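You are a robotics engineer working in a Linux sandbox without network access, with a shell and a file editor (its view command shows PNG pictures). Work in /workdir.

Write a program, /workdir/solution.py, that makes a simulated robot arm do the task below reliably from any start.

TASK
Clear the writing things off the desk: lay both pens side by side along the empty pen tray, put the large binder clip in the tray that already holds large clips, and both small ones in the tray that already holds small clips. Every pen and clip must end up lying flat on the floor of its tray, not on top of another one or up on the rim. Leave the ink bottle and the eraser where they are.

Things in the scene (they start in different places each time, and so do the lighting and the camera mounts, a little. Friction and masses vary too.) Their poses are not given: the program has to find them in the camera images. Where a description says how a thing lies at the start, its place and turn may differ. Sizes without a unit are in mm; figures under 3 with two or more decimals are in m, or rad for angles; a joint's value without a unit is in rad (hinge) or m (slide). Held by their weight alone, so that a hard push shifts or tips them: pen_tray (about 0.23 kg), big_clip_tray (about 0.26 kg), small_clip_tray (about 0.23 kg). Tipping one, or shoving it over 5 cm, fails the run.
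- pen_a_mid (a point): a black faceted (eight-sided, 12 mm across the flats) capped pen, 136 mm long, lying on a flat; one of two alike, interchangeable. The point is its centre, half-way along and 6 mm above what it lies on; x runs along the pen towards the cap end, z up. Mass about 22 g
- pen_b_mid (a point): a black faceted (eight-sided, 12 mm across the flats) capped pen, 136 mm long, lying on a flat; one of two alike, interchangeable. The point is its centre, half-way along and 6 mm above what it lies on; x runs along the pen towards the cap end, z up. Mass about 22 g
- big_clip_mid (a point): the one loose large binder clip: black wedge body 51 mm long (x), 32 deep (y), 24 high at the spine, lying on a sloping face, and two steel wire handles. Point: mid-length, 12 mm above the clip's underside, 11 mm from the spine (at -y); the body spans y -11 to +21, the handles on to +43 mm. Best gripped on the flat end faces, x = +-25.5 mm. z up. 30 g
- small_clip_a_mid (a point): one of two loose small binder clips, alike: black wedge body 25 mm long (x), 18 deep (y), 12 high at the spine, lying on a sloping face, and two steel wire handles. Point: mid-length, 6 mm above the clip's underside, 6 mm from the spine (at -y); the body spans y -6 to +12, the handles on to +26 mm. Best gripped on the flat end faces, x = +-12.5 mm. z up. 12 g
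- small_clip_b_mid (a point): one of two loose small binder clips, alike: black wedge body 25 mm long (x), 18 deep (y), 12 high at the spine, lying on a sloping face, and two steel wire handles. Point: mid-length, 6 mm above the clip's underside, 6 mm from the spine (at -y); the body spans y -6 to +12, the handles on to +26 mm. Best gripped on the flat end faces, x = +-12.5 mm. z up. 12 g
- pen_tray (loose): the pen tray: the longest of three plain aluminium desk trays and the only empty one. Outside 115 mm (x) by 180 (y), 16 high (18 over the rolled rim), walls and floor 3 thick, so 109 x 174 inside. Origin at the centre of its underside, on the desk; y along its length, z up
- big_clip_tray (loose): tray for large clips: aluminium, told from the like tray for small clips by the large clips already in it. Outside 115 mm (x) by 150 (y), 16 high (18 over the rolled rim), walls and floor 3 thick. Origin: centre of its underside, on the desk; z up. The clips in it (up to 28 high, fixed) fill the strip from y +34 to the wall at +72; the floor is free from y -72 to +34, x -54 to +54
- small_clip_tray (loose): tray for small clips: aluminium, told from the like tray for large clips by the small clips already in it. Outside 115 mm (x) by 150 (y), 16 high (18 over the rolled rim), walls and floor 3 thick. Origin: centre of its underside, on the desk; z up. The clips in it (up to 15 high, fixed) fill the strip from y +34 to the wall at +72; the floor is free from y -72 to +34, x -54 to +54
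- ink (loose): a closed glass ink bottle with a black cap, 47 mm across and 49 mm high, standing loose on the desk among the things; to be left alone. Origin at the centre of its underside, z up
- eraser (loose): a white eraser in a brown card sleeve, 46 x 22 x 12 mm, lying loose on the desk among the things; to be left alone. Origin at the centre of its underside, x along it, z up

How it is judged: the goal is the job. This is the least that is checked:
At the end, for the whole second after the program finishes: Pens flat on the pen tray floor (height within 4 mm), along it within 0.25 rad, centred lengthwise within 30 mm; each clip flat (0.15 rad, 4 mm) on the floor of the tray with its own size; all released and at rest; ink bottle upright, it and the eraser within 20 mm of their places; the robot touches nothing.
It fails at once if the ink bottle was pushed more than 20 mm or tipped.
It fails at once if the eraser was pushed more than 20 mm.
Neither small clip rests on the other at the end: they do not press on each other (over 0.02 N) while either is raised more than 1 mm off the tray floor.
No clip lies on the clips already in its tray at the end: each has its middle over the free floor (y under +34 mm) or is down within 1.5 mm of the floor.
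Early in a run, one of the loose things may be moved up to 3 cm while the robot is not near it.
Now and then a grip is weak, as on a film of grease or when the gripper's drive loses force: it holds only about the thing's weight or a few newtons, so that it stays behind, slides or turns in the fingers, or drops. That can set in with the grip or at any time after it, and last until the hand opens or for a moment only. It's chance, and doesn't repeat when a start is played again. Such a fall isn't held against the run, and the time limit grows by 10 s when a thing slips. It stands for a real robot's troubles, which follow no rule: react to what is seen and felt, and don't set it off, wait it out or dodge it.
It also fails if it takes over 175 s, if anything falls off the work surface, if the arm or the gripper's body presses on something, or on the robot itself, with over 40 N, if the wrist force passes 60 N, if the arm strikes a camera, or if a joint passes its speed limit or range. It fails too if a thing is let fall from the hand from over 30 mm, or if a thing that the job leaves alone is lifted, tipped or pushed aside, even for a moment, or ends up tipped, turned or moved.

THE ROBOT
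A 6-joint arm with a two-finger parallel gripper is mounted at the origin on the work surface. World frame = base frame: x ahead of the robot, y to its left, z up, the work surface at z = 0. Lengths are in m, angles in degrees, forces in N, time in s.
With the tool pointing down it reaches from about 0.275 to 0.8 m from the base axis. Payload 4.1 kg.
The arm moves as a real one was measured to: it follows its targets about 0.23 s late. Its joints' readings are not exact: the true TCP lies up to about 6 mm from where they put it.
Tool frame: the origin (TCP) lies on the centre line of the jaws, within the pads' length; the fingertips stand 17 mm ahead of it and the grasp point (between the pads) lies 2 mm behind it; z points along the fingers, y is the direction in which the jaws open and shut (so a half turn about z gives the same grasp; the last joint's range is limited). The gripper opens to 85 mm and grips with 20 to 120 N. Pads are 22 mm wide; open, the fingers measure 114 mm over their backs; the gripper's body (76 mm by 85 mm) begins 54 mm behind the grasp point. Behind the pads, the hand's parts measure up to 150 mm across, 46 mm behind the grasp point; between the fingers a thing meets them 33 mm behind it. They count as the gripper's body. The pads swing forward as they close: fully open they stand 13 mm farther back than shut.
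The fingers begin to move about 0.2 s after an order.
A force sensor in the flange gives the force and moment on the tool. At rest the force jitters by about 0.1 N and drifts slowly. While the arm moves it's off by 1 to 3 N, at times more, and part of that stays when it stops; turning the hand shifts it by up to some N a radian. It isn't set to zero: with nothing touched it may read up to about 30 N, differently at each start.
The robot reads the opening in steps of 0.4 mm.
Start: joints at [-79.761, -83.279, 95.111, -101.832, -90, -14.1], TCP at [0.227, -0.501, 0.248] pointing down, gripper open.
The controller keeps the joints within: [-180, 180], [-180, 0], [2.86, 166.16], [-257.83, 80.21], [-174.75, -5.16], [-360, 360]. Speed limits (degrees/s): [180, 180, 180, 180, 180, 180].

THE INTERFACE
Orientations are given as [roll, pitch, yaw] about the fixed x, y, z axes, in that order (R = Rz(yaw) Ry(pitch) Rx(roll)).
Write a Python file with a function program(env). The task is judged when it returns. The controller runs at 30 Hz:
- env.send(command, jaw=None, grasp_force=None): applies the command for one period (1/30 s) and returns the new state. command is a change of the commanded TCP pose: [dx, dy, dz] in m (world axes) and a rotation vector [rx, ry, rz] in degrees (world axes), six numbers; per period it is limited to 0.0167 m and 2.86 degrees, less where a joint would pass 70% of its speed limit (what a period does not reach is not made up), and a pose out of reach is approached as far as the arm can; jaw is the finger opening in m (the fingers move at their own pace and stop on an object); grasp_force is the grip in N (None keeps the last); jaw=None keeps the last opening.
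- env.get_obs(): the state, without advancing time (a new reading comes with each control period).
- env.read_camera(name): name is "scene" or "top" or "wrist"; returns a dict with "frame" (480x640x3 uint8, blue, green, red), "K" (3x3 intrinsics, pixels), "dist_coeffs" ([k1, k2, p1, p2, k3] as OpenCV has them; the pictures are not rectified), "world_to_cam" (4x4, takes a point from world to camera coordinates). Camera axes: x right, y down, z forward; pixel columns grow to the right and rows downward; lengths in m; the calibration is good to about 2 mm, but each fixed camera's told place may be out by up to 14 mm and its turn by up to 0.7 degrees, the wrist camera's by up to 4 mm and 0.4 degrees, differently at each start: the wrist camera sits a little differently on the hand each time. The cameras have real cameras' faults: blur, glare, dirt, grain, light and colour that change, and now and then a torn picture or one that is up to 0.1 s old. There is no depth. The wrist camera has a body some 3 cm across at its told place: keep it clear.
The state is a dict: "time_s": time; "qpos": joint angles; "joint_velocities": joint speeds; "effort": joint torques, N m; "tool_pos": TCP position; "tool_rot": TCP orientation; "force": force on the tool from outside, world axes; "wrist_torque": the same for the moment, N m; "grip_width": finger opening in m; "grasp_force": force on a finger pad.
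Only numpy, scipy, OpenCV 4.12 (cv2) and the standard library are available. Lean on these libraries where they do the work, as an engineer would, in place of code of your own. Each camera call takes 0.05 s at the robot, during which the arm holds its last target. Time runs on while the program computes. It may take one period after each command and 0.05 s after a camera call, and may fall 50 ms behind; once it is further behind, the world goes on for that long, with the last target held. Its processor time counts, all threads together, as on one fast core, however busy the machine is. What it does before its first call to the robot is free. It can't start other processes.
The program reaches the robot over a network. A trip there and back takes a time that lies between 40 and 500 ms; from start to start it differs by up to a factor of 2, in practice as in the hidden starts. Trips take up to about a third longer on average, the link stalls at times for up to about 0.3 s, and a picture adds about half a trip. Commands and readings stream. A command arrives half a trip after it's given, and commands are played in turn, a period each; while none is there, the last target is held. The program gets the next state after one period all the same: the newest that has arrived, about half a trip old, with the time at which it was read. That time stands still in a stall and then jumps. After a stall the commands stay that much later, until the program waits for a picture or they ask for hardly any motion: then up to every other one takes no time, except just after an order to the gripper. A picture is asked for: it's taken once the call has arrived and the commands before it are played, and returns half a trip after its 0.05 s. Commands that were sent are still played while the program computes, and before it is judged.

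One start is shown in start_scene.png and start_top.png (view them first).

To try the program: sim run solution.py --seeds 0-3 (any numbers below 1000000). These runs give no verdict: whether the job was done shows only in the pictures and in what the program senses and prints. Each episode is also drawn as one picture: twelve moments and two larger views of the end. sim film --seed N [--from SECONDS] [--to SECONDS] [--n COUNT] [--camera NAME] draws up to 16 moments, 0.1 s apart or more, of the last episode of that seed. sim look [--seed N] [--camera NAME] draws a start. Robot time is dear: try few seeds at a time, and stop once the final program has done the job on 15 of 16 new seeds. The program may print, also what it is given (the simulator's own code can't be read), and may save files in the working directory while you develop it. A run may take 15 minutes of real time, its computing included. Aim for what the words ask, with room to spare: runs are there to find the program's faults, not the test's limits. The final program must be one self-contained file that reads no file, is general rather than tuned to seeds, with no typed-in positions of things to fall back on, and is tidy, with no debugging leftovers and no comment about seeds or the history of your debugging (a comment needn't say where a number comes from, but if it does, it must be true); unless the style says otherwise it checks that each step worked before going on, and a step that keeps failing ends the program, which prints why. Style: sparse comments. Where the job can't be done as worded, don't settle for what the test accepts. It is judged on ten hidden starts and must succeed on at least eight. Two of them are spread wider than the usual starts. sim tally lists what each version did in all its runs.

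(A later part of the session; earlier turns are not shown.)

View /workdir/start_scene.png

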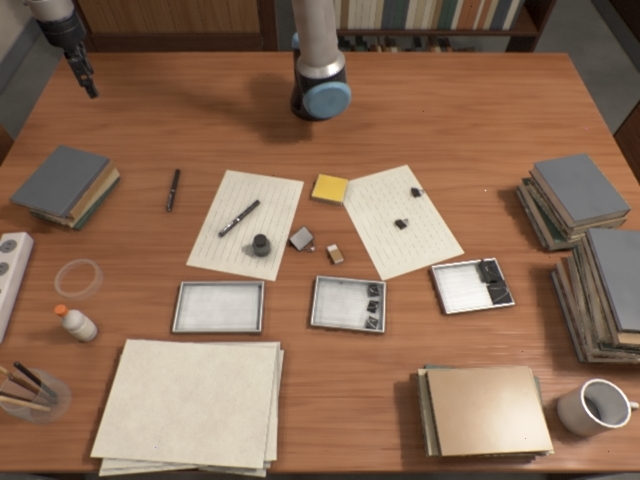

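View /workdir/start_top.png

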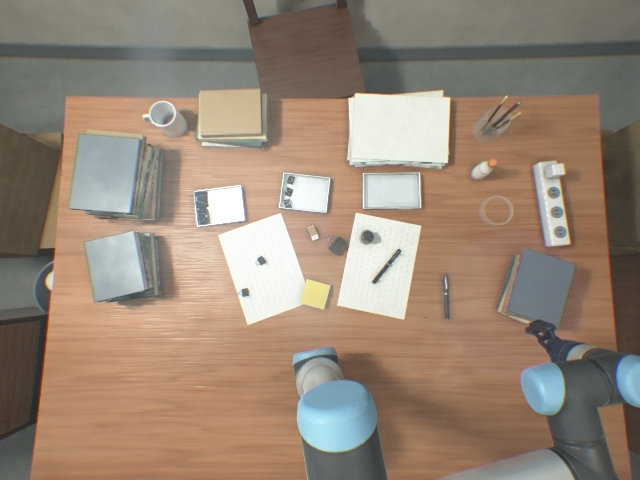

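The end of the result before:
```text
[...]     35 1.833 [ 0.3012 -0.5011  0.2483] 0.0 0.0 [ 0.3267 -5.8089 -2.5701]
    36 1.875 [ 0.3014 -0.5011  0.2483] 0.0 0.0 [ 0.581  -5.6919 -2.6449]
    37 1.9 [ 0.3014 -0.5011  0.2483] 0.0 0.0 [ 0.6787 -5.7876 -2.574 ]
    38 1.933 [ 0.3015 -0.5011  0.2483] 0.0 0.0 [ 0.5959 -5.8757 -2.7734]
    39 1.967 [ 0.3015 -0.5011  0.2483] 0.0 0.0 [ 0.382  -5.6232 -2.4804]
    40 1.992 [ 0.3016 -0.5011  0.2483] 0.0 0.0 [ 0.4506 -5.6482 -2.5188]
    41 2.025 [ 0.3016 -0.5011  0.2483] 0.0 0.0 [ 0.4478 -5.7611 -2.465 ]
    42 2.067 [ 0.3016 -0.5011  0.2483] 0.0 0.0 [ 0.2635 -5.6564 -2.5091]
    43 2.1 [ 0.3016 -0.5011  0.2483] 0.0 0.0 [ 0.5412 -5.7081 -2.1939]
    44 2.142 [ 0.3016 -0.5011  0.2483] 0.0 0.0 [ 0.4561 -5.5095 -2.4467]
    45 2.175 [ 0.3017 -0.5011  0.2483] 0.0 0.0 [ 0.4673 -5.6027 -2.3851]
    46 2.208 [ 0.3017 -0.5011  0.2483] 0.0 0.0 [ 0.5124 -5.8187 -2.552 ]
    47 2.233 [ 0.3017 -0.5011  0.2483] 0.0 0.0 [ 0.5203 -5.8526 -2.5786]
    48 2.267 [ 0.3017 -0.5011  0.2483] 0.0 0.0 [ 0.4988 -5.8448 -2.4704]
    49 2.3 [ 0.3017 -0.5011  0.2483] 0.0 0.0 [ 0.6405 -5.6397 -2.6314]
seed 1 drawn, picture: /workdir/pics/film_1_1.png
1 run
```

```bash
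cd /workdir; cat > p1.py <<'E'
import numpy as np,pickle,time
from scipy.spatial.transform import Rotation as R
def program(env):
    o=env.get_obs(); pos=np.array(o['tool_pos']); yaw=o['tool_rot'][2]
    D=[]
    def snap(n):
        c=env.read_camera(n); c['obs']=env.get_obs(); c['name']=n; D.append(c)
    def go(p,y):
        nonlocal pos,yaw
        d=np.array(p)-pos; a=y-yaw
        n=int(max(np.linalg.norm(d)/0.008,abs(a)/1.7,12))
        s=np.diff((1-np.cos(np.linspace(0,np.pi,n+1)))/2)
        for k in s: env.send([*(d*k),0,0,a*k])
        pos=np.array(p);yaw=y
        for i in range(16): o=env.send([0]*6)
    snap('top');snap('scene');snap('top');snap('scene');snap('wrist')
    t=env.get_obs()['time_s']
    for y in (-.32,-.16,0,.16,.32):
        go([.43,y,.19],0);snap('wrist')
    for y in (.28,.14,0,-.14,-.28):
        go([.41,y,.09],0);snap('wrist')
    key='%.4f'%D[0]['world_to_cam'][0,3]
    print(key,t)
    pickle.dump(D,open(f'data/s_{key}.pkl','wb'))
E
sim run p1.py --seeds 1,2,5,8,9,11 | tee log.txt
```

```text
seed 1: ran (16.94 s)
  peaks (forces smoothed over 0.04 s; joint_speed as a share of its limit): {'wrist_N': 1.44, 'joint_speed': 0.25}
  printed:
    0.0180 1.0833
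seed 2: ran (18.05 s)
  peaks (forces smoothed over 0.04 s; joint_speed as a share of its limit): {'wrist_N': 1.65, 'joint_speed': 0.24}
  printed:
    -0.0206 1.3583
seed 5: ran (18.55 s)
  peaks (forces smoothed over 0.04 s; joint_speed as a share of its limit): {'wrist_N': 1.66, 'joint_speed': 0.25}
  printed:
    -0.0021 1.6917
seed 8: ran (18.71 s)
  peaks (forces smoothed over 0.04 s; joint_speed as a share of its limit): {'wrist_N': 1.63, 'joint_speed': 0.25}
  printed:
    -0.0387 1.625
seed 9: ran (17.02 s)
  peaks (forces smoothed over 0.04 s; joint_speed as a share of its limit): {'wrist_N': 1.43, 'joint_speed': 0.24}
  printed:
    0.0107 1.1083
seed 11: ran (19.28 s)
  peaks (forces smoothed over 0.04 s; joint_speed as a share of its limit): {'wrist_N': 1.66, 'joint_speed': 0.24}
  printed:
    0.0082 1.8083
seed 1 drawn, picture: /workdir/pics/film_7_1.png
seed 2 drawn, picture: /workdir/pics/film_7_2.png
seed 5 drawn, picture: /workdir/pics/film_7_5.png
seed 8 drawn, picture: /workdir/pics/film_7_8.png
seed 9 drawn, picture: /workdir/pics/film_7_9.png
seed 11 drawn, picture: /workdir/pics/film_7_11.png
6 run
```

```bash
cd /workdir/data; mv s_0.0180.pkl s1.pkl; mv s_-0.0206.pkl s2.pkl; mv s_-0.0021.pkl s5.pkl; mv s_-0.0387.pkl s8.pkl; mv s_0.0107.pkl s9.pkl; mv s_0.0082.pkl s11.pkl; cd ..; python3 -c "
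import cv2,numpy as np,pickle
for nm,ss in (('m',(1,2,5)),('m2',(8,9,11))):
  rows=[]
  for s in ss:
    D=pickle.load(open(f'data/s{s}.pkl','rb'))
    rows.append(np.vstack([D[i]['frame'] for i in (1,6,8,12)]))
  cv2.imwrite(nm+'.png',np.hstack(rows))"
```

View /workdir/m.png

View /workdir/m2.png

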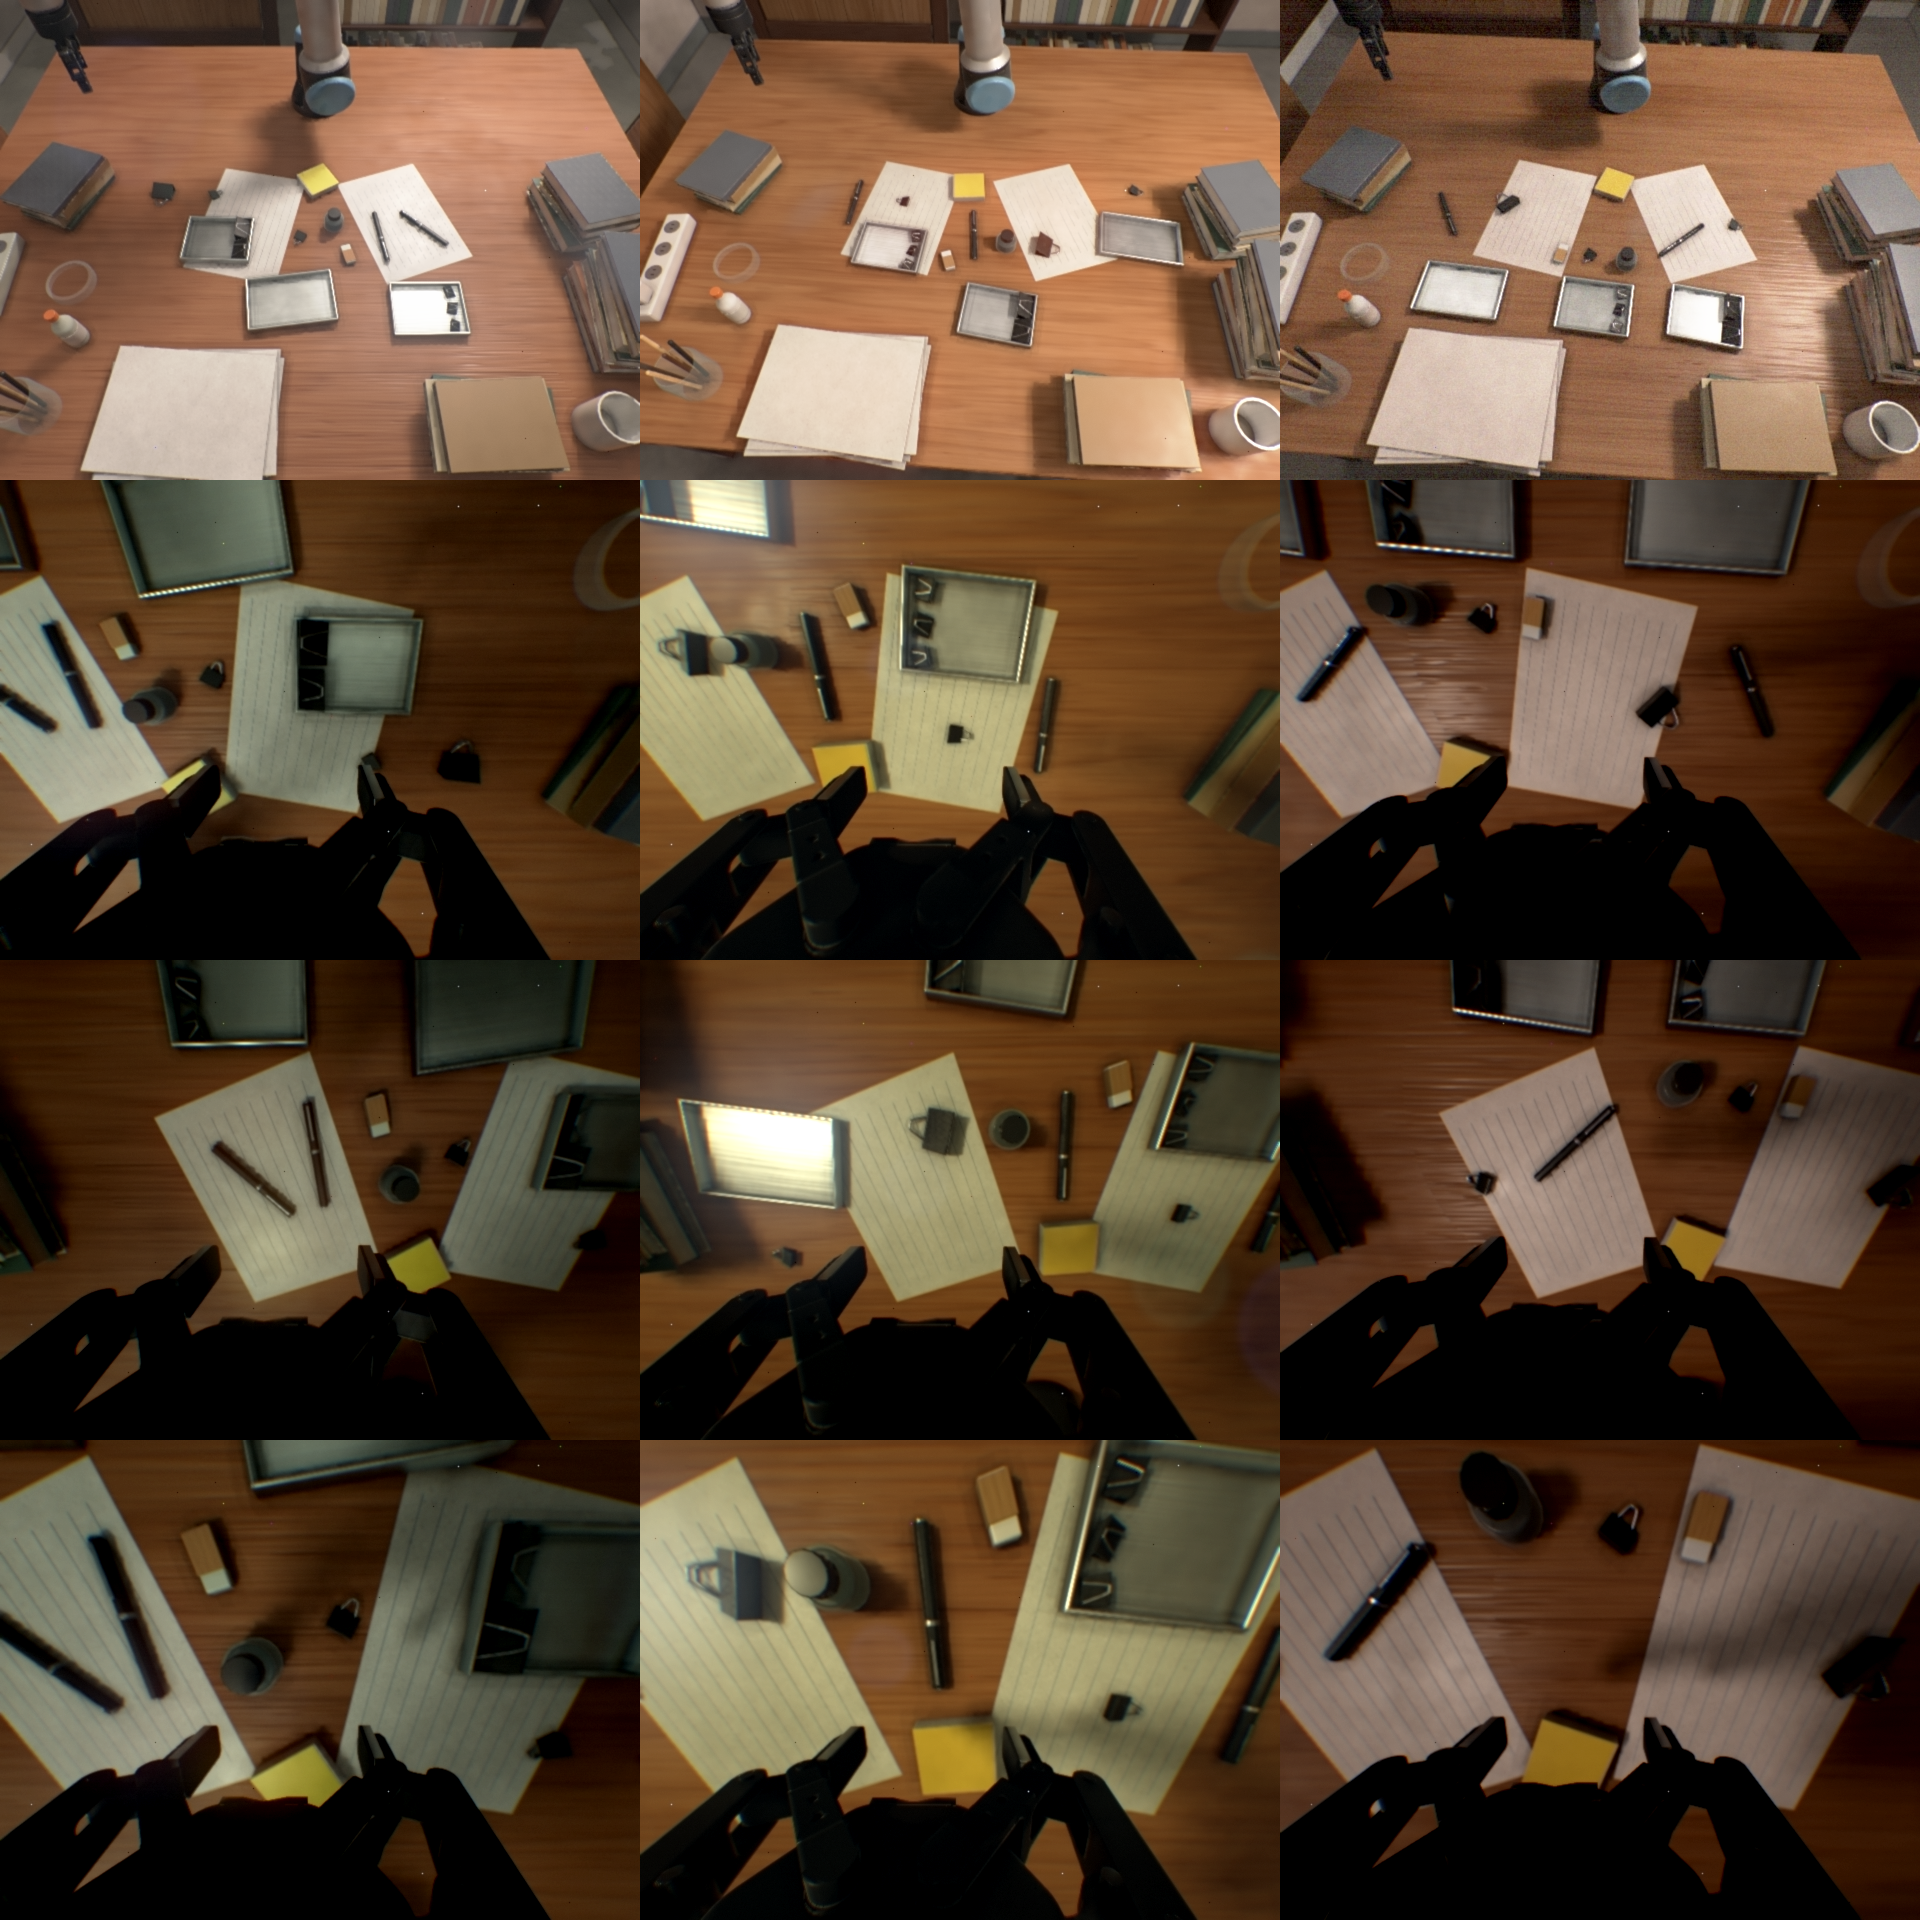

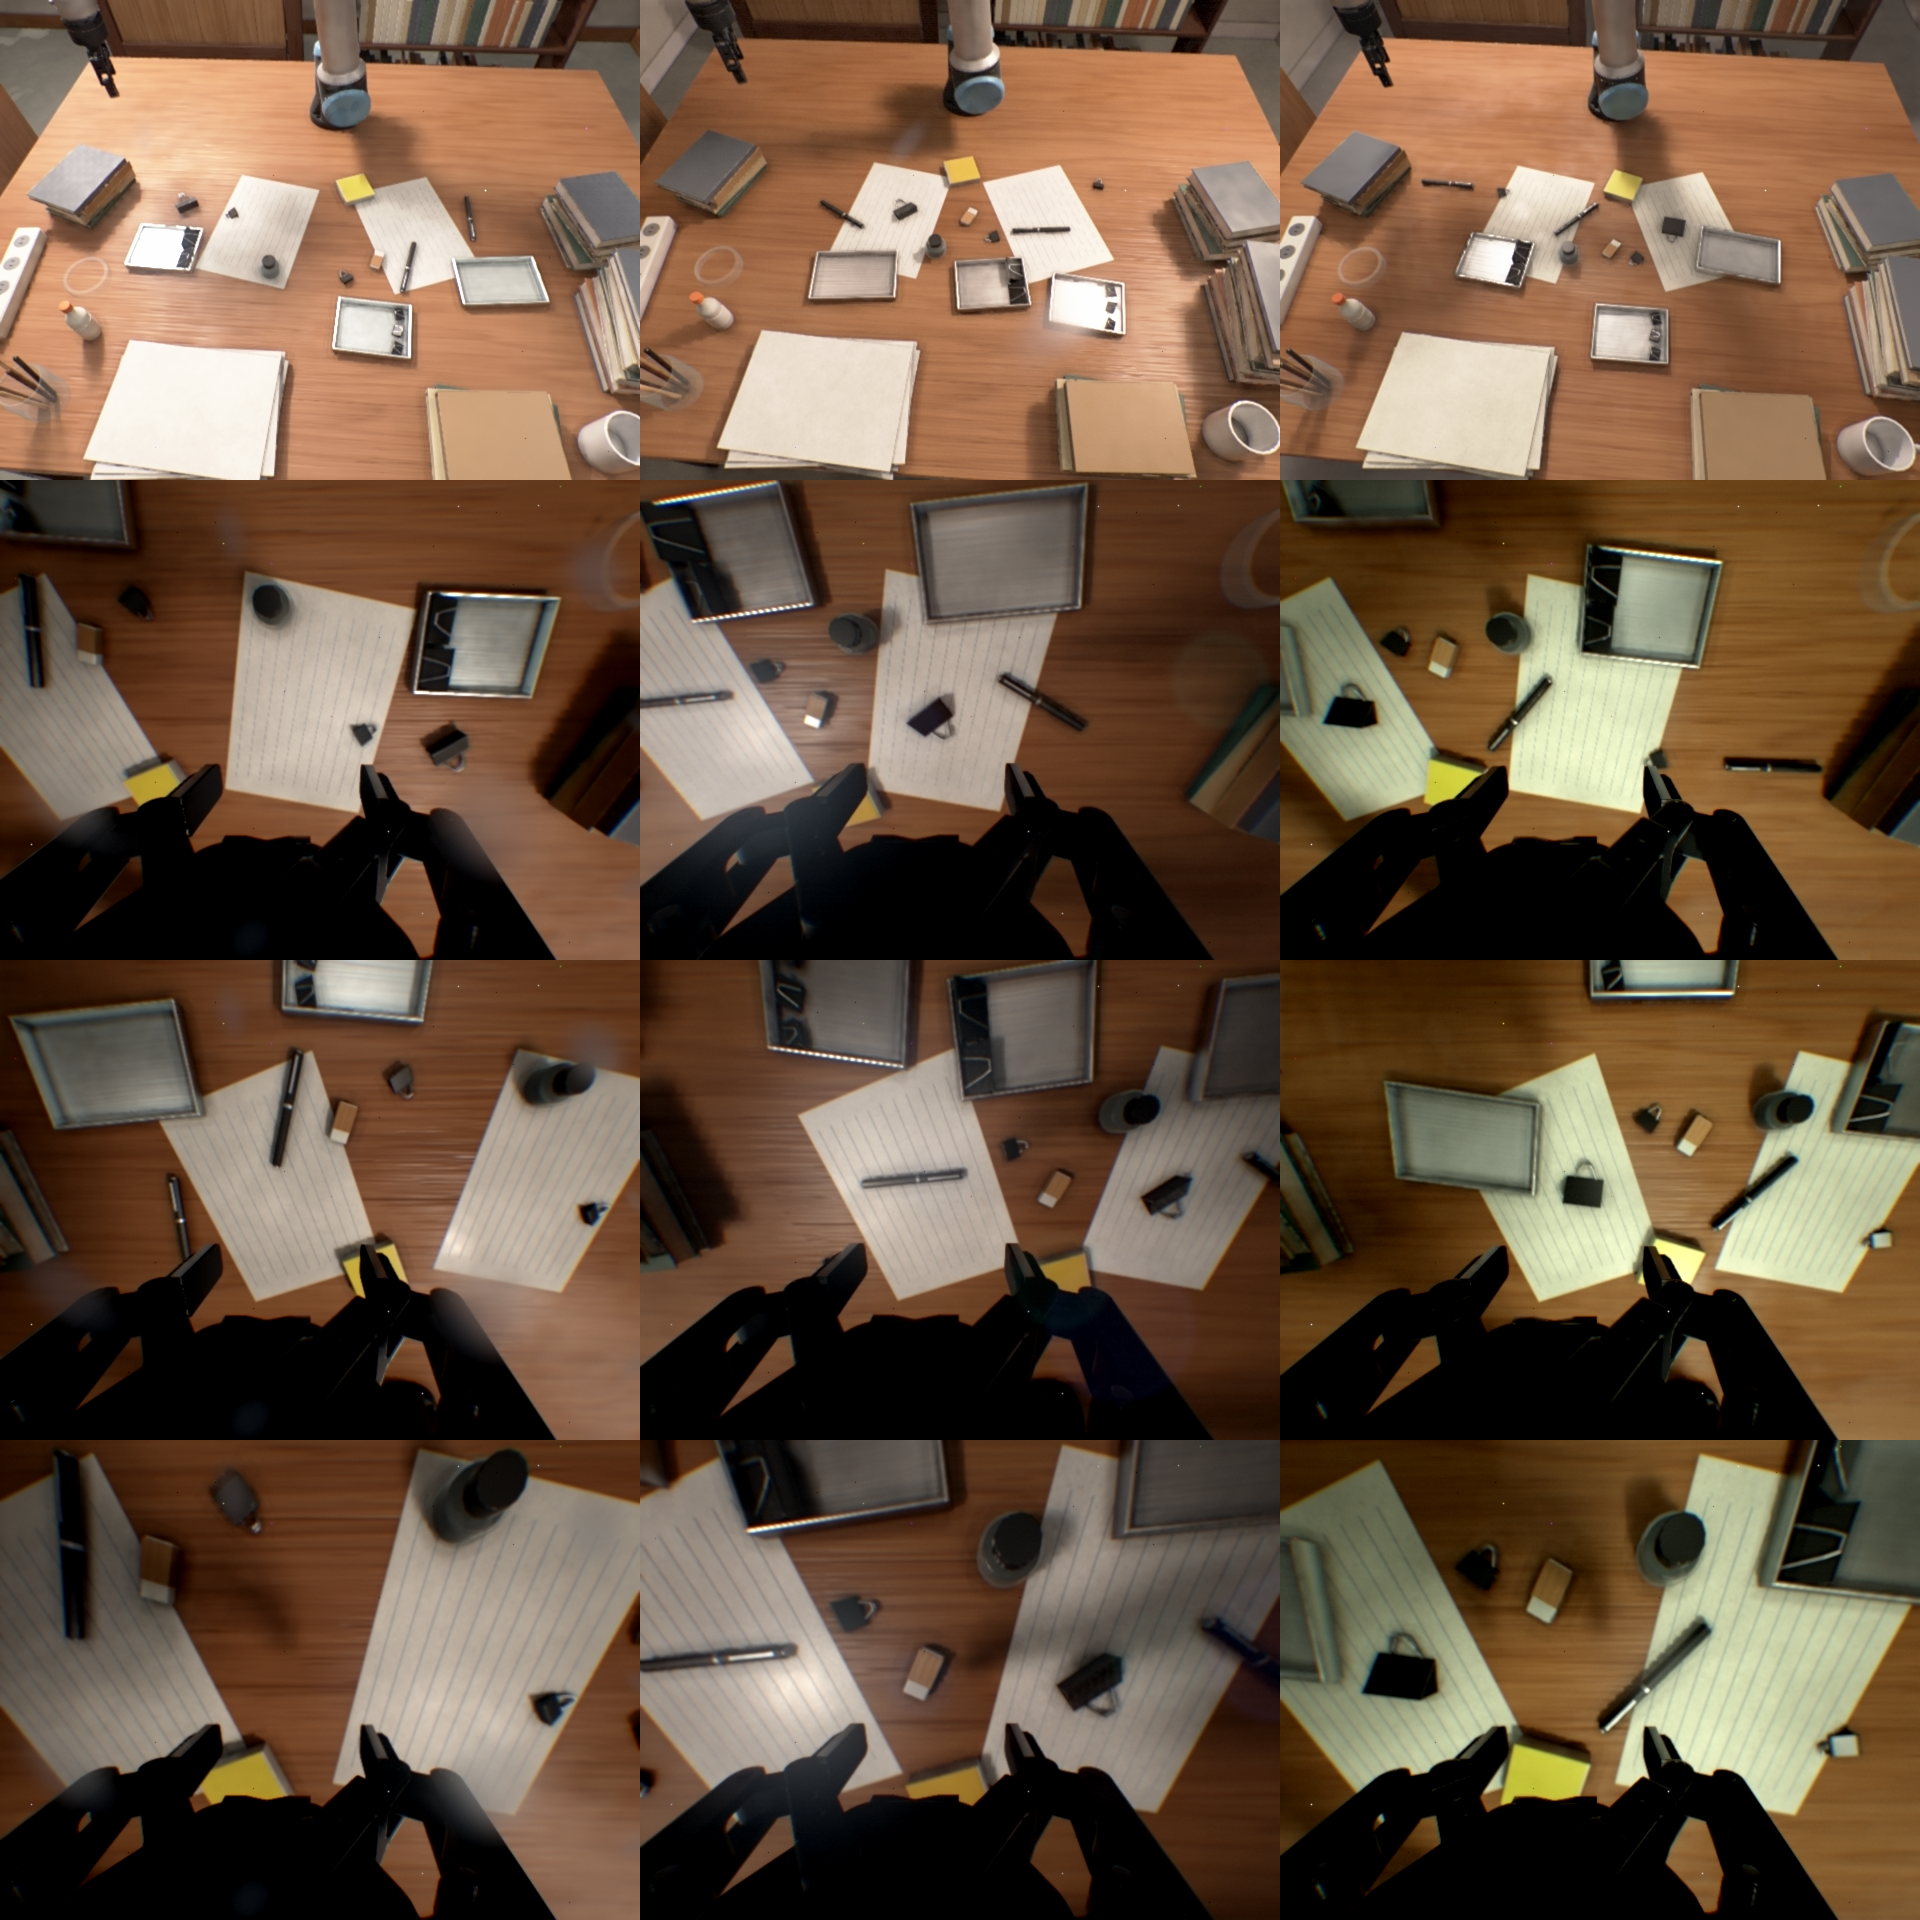

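```bash
cd /workdir; cat > a0.py <<'E'
import cv2,numpy as np,pickle,warnings
from scipy.spatial.transform import Rotation as R
warnings.simplefilter('ignore')
np.set_printoptions(precision=4,suppress=True,linewidth=150)
def rect(c,z,res=.0011):
    X,Y=np.meshgrid(np.arange(.78,.22,-res),np.arange(.52,-.52,-res),indexing='ij')
    P=np.stack([X,Y,X*0+z],-1)@c['world_to_cam'][:3,:3].T+c['world_to_cam'][:3,3]
    u=P[...,:2]/P[...,2:];r=(u**2).sum(-1,keepdims=True);k=c['dist_coeffs'];u=u*(1+k[0]*r+k[1]*r*r+k[4]*r**3)
    u=(u*np.diag(c['K'])[:2]+c['K'][:2,2]).astype('f4')
    f=c['frame'].astype('f4'); f=f/np.median(f[:270,:,2])*120
    if c['name']=='wrist': f[272:]=np.nan
    return cv2.remap(f,u,None,cv2.INTER_LINEAR,borderValue=(np.nan,)*3)
ms=[];fs=[]
for s in (1,2,5,8,9,11):
    D=pickle.load(open(f'data/s{s}.pkl','rb'))
    for c in D[5:7]:
        o=c['obs'];T=np.eye(4);T[:3,:3]=R.from_euler('xyz',o['tool_rot'],degrees=True).as_matrix();T[:3,3]=o['tool_pos']
        E=np.linalg.inv(c['world_to_cam']@T);print(s,E[:3,3],R.from_matrix(E[:3,:3]).as_euler('xyz',degrees=True),c['K'].ravel()[[0,2,4,5]],o['tool_pos'],o['tool_rot'])
    ms.append(np.nan_to_num(np.nanmedian([rect(c,.006) for c in D[5:]],0)))
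    f=np.sort([c['frame'][260:380,170:440] for c in D[5:]],0)[-2]
    fs.append(cv2.resize((255*(f/255)**.6),None,fx=3,fy=3,interpolation=cv2.INTER_CUBIC))
cv2.imwrite('m.png',np.vstack([np.hstack(ms[i:i+2]) for i in (0,2,4)]))
cv2.imwrite('m2.png',np.vstack([np.hstack(fs[i:i+2]) for i in (0,2,4)]))
E
python3 a0.py
```

View /workdir/m.png

View /workdir/m2.png

```text
1 [ 0.0711  0.0195 -0.1267] [-16.3124  -0.052   90.151 ] [231.4122 322.0384 231.5466 243.1217] [ 0.4299 -0.3201  0.1901] [-179.999    -0.0016   -0.044 ]
1 [ 0.0714  0.0196 -0.1267] [-16.3073  -0.0509  90.0521] [231.4122 322.0384 231.5466 243.1217] [ 0.43   -0.1603  0.19  ] [179.9996   0.0009   0.0014]
2 [ 0.071   0.0196 -0.1267] [-16.3108  -0.0534  90.1666] [231.4122 322.0384 231.5466 243.1217] [ 0.4299 -0.3201  0.19  ] [179.9997   0.      -0.0392]
2 [ 0.0714  0.0195 -0.1267] [-16.3086  -0.0508  90.0533] [231.4122 322.0384 231.5466 243.1217] [ 0.43   -0.1601  0.19  ] [-179.9999    0.0005    0.    ]
5 [ 0.0708  0.0199 -0.1268] [-16.313   -0.0552  90.2377] [231.4122 322.0384 231.5466 243.1217] [ 0.4299 -0.3201  0.1901] [179.9985  -0.0018  -0.0481]
5 [ 0.0714  0.0197 -0.1267] [-16.3094  -0.0526  90.0532] [231.4122 322.0384 231.5466 243.1217] [ 0.43   -0.1602  0.19  ] [179.9979  -0.0013   0.0007]
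8 [ 0.0703  0.0205 -0.1269] [-16.3116  -0.0545  90.3971] [231.4122 322.0384 231.5466 243.1217] [ 0.4296 -0.3204  0.1901] [-179.9988    0.0004   -0.1458]
8 [ 0.0714  0.0196 -0.1267] [-16.3078  -0.0495  90.0535] [231.4122 322.0384 231.5466 243.1217] [ 0.43   -0.1602  0.19  ] [-179.9989    0.0006    0.0034]
9 [ 0.071   0.0196 -0.1267] [-16.3118  -0.0535  90.181 ] [231.4122 322.0384 231.5466 243.1217] [ 0.4299 -0.3201  0.19  ] [179.9996  -0.0009  -0.0254]
9 [ 0.0714  0.0199 -0.1267] [-16.3083  -0.051   90.0504] [231.4122 322.0384 231.5466 243.1217] [ 0.43   -0.1603  0.19  ] [179.9993  -0.0006   0.0007]
11 [ 0.0712  0.0194 -0.1267] [-16.3121  -0.0522  90.1145] [231.4122 322.0384 231.5466 243.1217] [ 0.4299 -0.32    0.19  ] [-180.       -0.0015   -0.0165]
11 [ 0.0714  0.0197 -0.1267] [-16.3081  -0.0498  90.0527] [231.4122 322.0384 231.5466 243.1217] [ 0.43   -0.1602  0.19  ] [-179.9993    0.0001    0.0021]
[ WARN:0@6.778] global loadsave.cpp:1063 imwrite_ Unsupported depth image for selected encoder is fallbacked to CV_8U.
```

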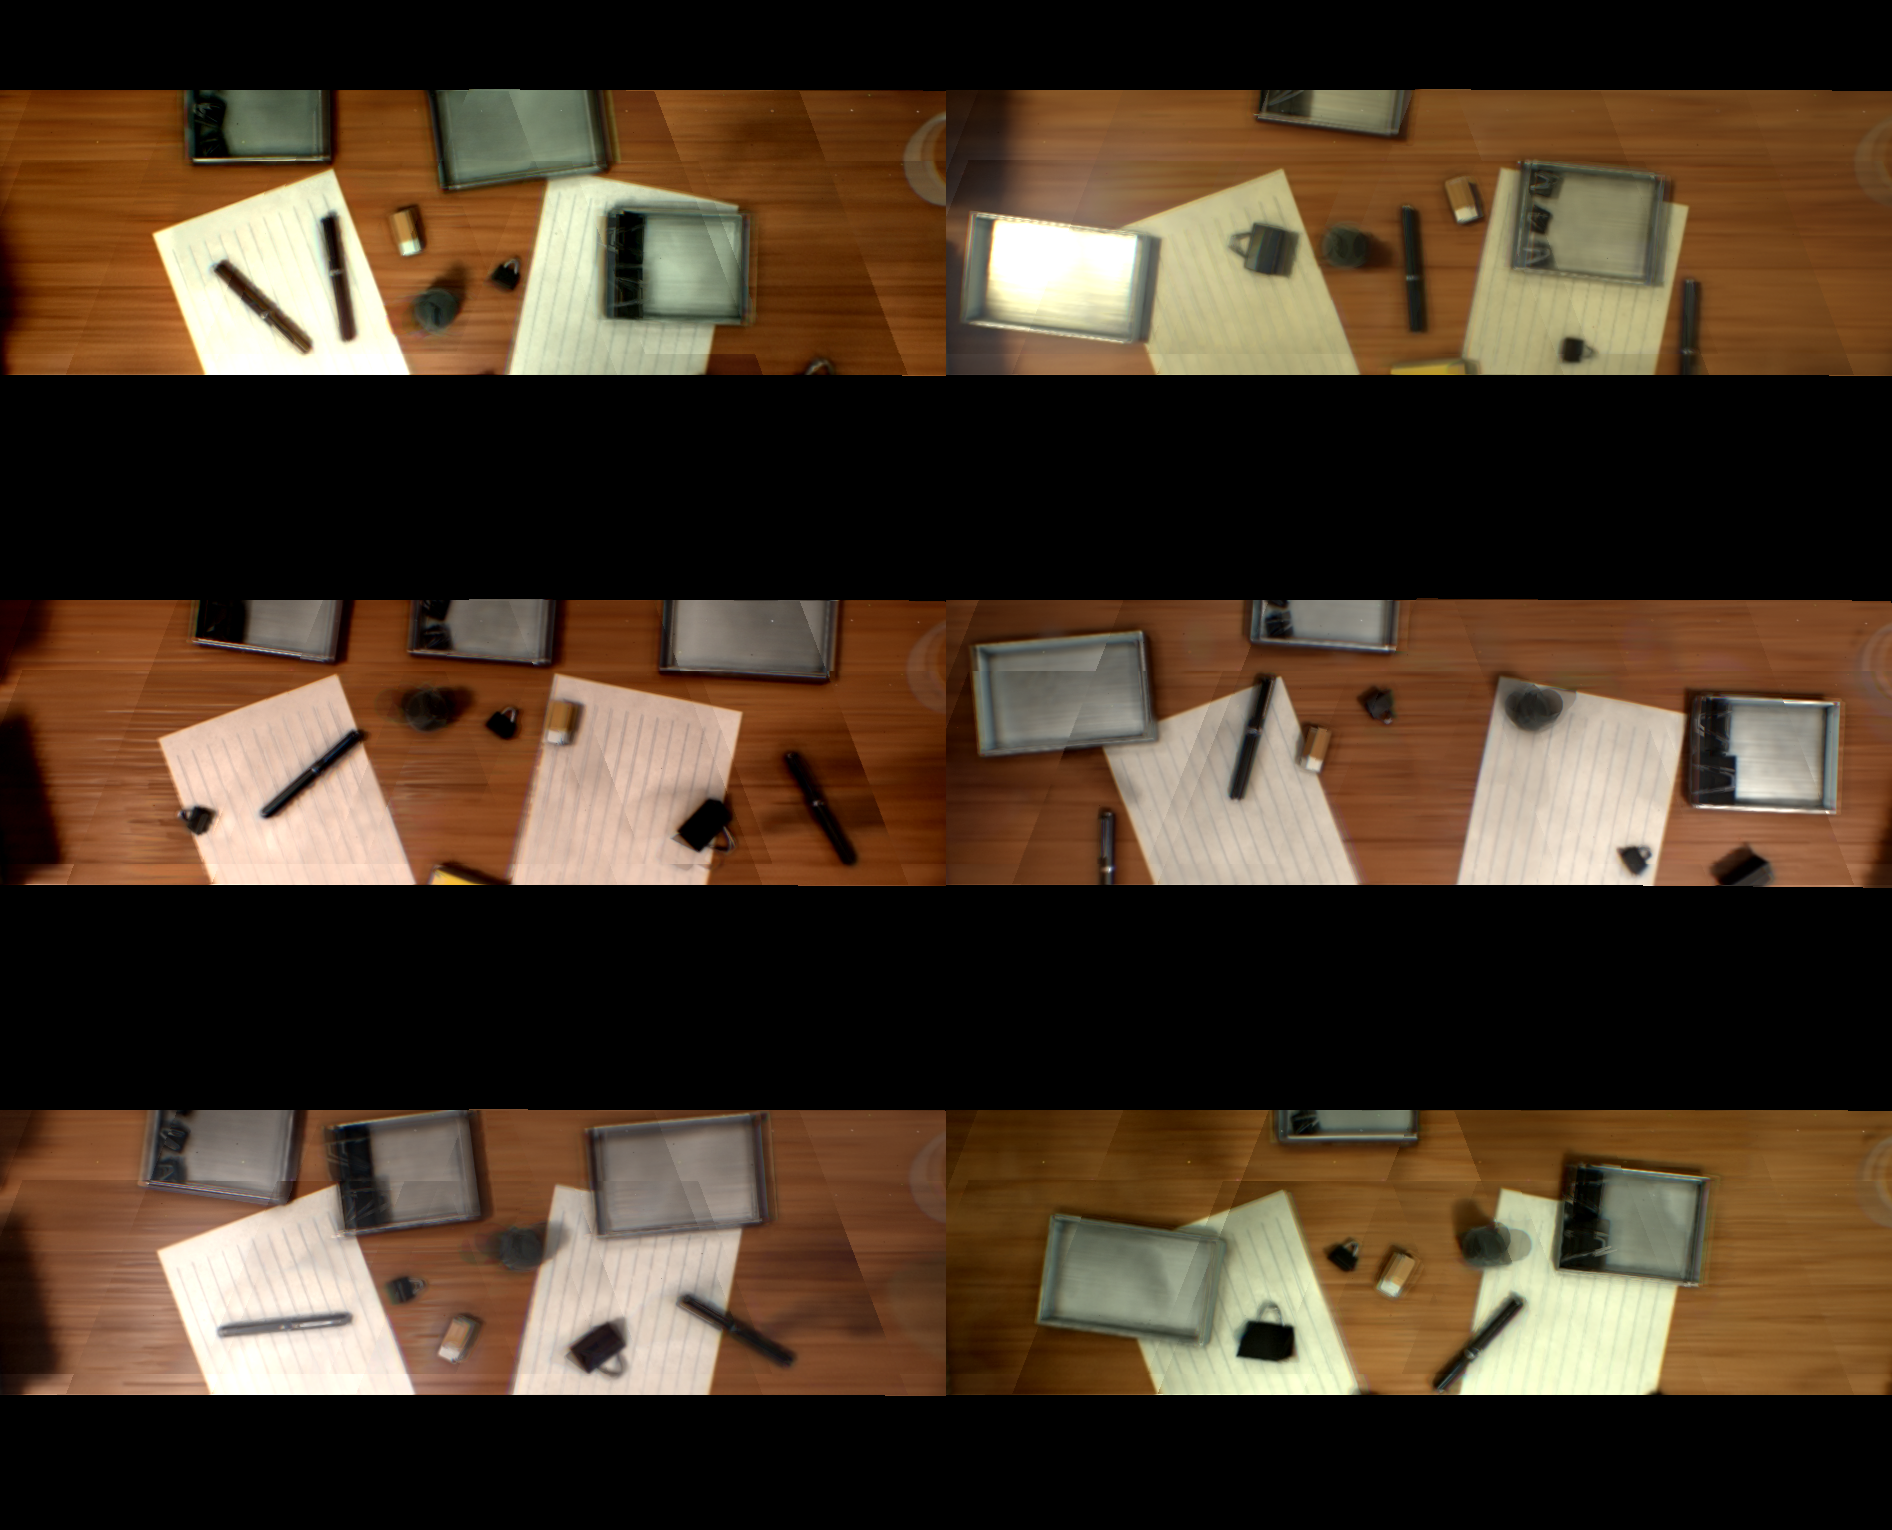

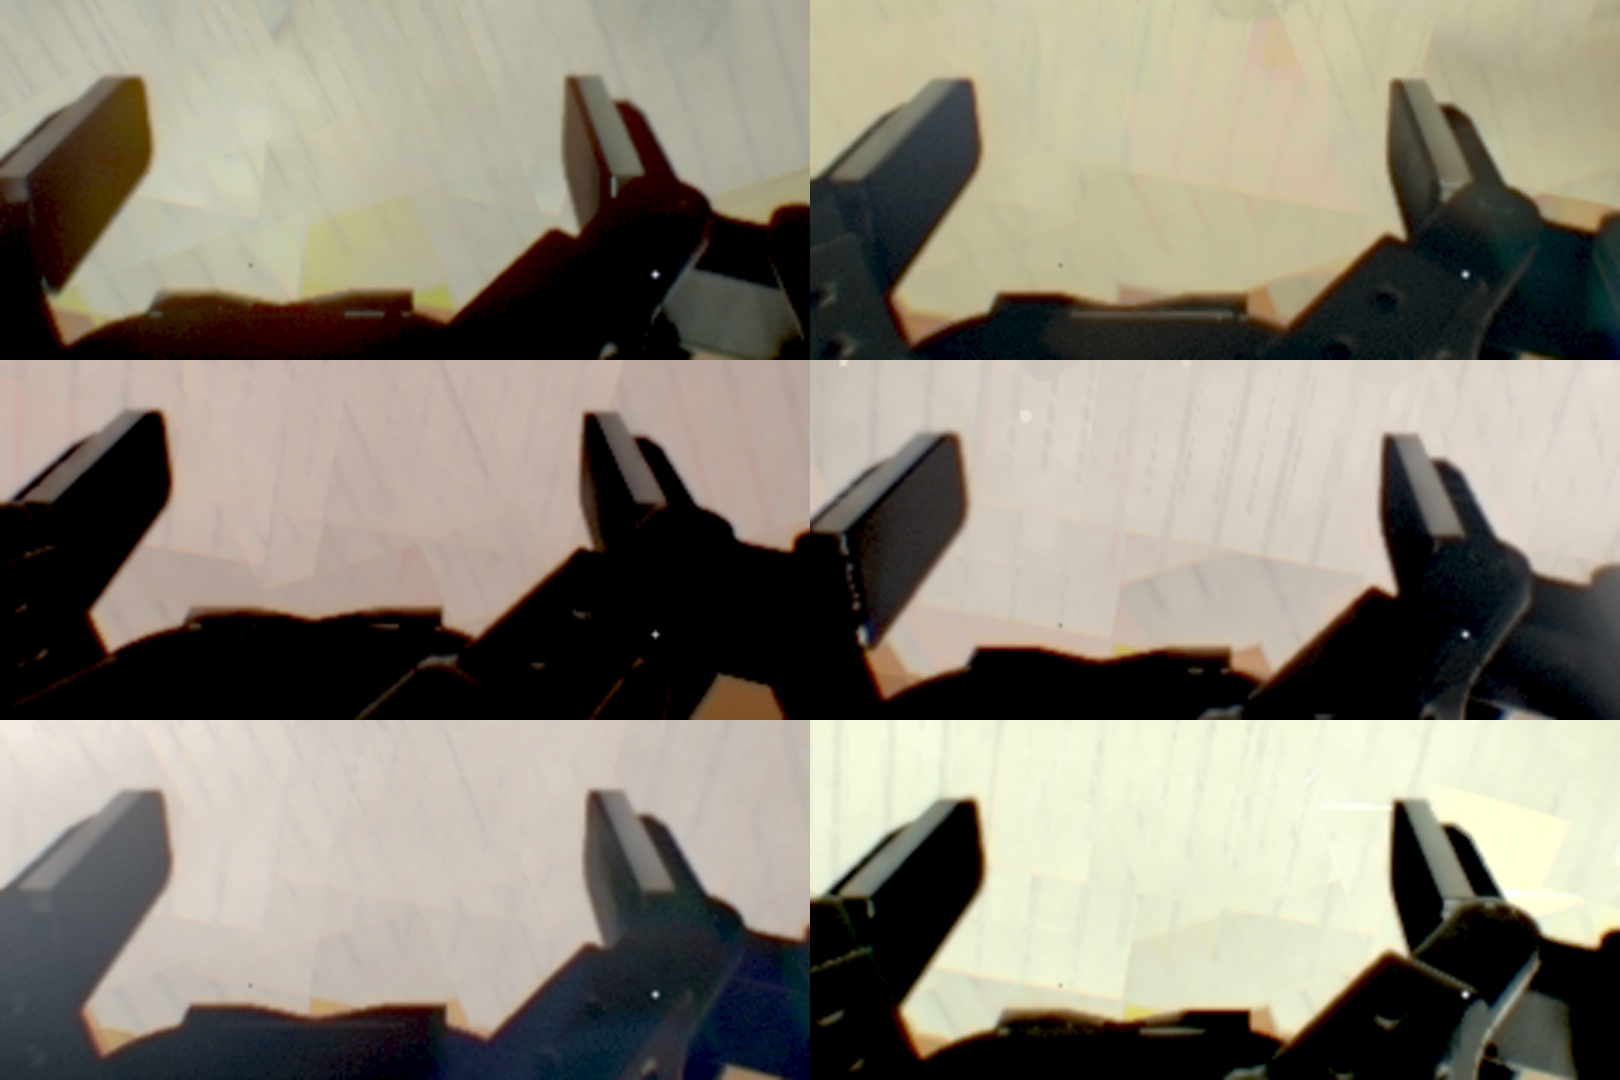

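```bash
cd /workdir; cat > p2.py <<'E'
import numpy as np,pickle,time
def program(env):
    np.set_printoptions(precision=2,suppress=True,linewidth=150)
    o=env.get_obs(); pos=np.array(o['tool_pos']); yaw=o['tool_rot'][2]
    D=[]
    def snap(n):
        c=env.read_camera(n); c['obs']=env.get_obs(); c['name']=n; D.append(c)
    def go(p,y,jaw=None,w=16):
        nonlocal pos,yaw
        d=np.array(p)-pos; a=y-yaw
        n=int(max(np.linalg.norm(d)/0.008,abs(a)/1.7,12))
        s=np.diff((1-np.cos(np.linspace(0,np.pi,n+1)))/2)
        for k in s: env.send([*(d*k),0,0,a*k],jaw=jaw)
        pos=np.array(p);yaw=y
        for i in range(w): o=env.send([0]*6)
    snap('top');snap('scene')
    for y in np.linspace(-.35,.35,6):
        go([.34,y,.19],0);snap('wrist')
    for y in np.linspace(.35,-.35,6):
        go([.53,y,.19],0);snap('wrist')
    for a in (-90,0,90,180):
        go([.46,0,.15],a,w=25);snap('wrist')
    go([.28,-.2,.12],0)
    for jaw in (.03,.065):
        go([.28,-.2,.027],0,jaw=jaw,w=30);snap('wrist')
        f0=np.mean([env.send([0]*6)['force'][2] for i in range(4)]);L=[]
        while pos[2]>0:
            o=env.send([0,0,-.00025,0,0,0]);pos[2]-=.00025;L.append([pos[2]*1e3,o['tool_pos'][2]*1e3,o['force'][2]-f0,o['grip_width']*1e3])
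            if L[-1][2]>4:break
        for i in range(12):
            d=.001 if i<5 else 0
            o=env.send([0,0,d,0,0,0]);pos[2]+=d;L.append([pos[2]*1e3,o['tool_pos'][2]*1e3,o['force'][2]-f0,o['grip_width']*1e3])
        L=np.array(L);print(jaw,'noise',L[:-16,2].min(),L[:-16,2].max());print(L[-17:].T)
    key='%.4f'%D[0]['world_to_cam'][0,3]
    print(key)
    pickle.dump(D,open(f'data/t_{key}.pkl','wb'))
E
sim run p2.py --seeds 3,6,7 | tee log.txt
```

```text
seed 3: stopped at 36.16 s: the force at the wrist passed 60 N (36.16 s)
  peaks (forces smoothed over 0.04 s; joint_speed as a share of its limit): {'wrist_N': 62.54, 'joint_speed': 0.58}
seed 6: stopped at 37.32 s: the force at the wrist passed 60 N (37.32 s)
  peaks (forces smoothed over 0.04 s; joint_speed as a share of its limit): {'wrist_N': 63.52, 'joint_speed': 0.56}
seed 7: stopped at 36.28 s: the force at the wrist passed 60 N (36.28 s)
  peaks (forces smoothed over 0.04 s; joint_speed as a share of its limit): {'wrist_N': 62.84, 'joint_speed': 0.58}
seed 3 drawn, picture: /workdir/pics/film_10_3.png
seed 6 drawn, picture: /workdir/pics/film_10_6.png
seed 7 drawn, picture: /workdir/pics/film_10_7.png
3 run
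```

```bash
cd /workdir; sim film --seed 3 --from 30 --to 36.2 --n 8
```

View /workdir/pics/film_10_3.png

```text
picture: /workdir/pics/part_0_3.png
```

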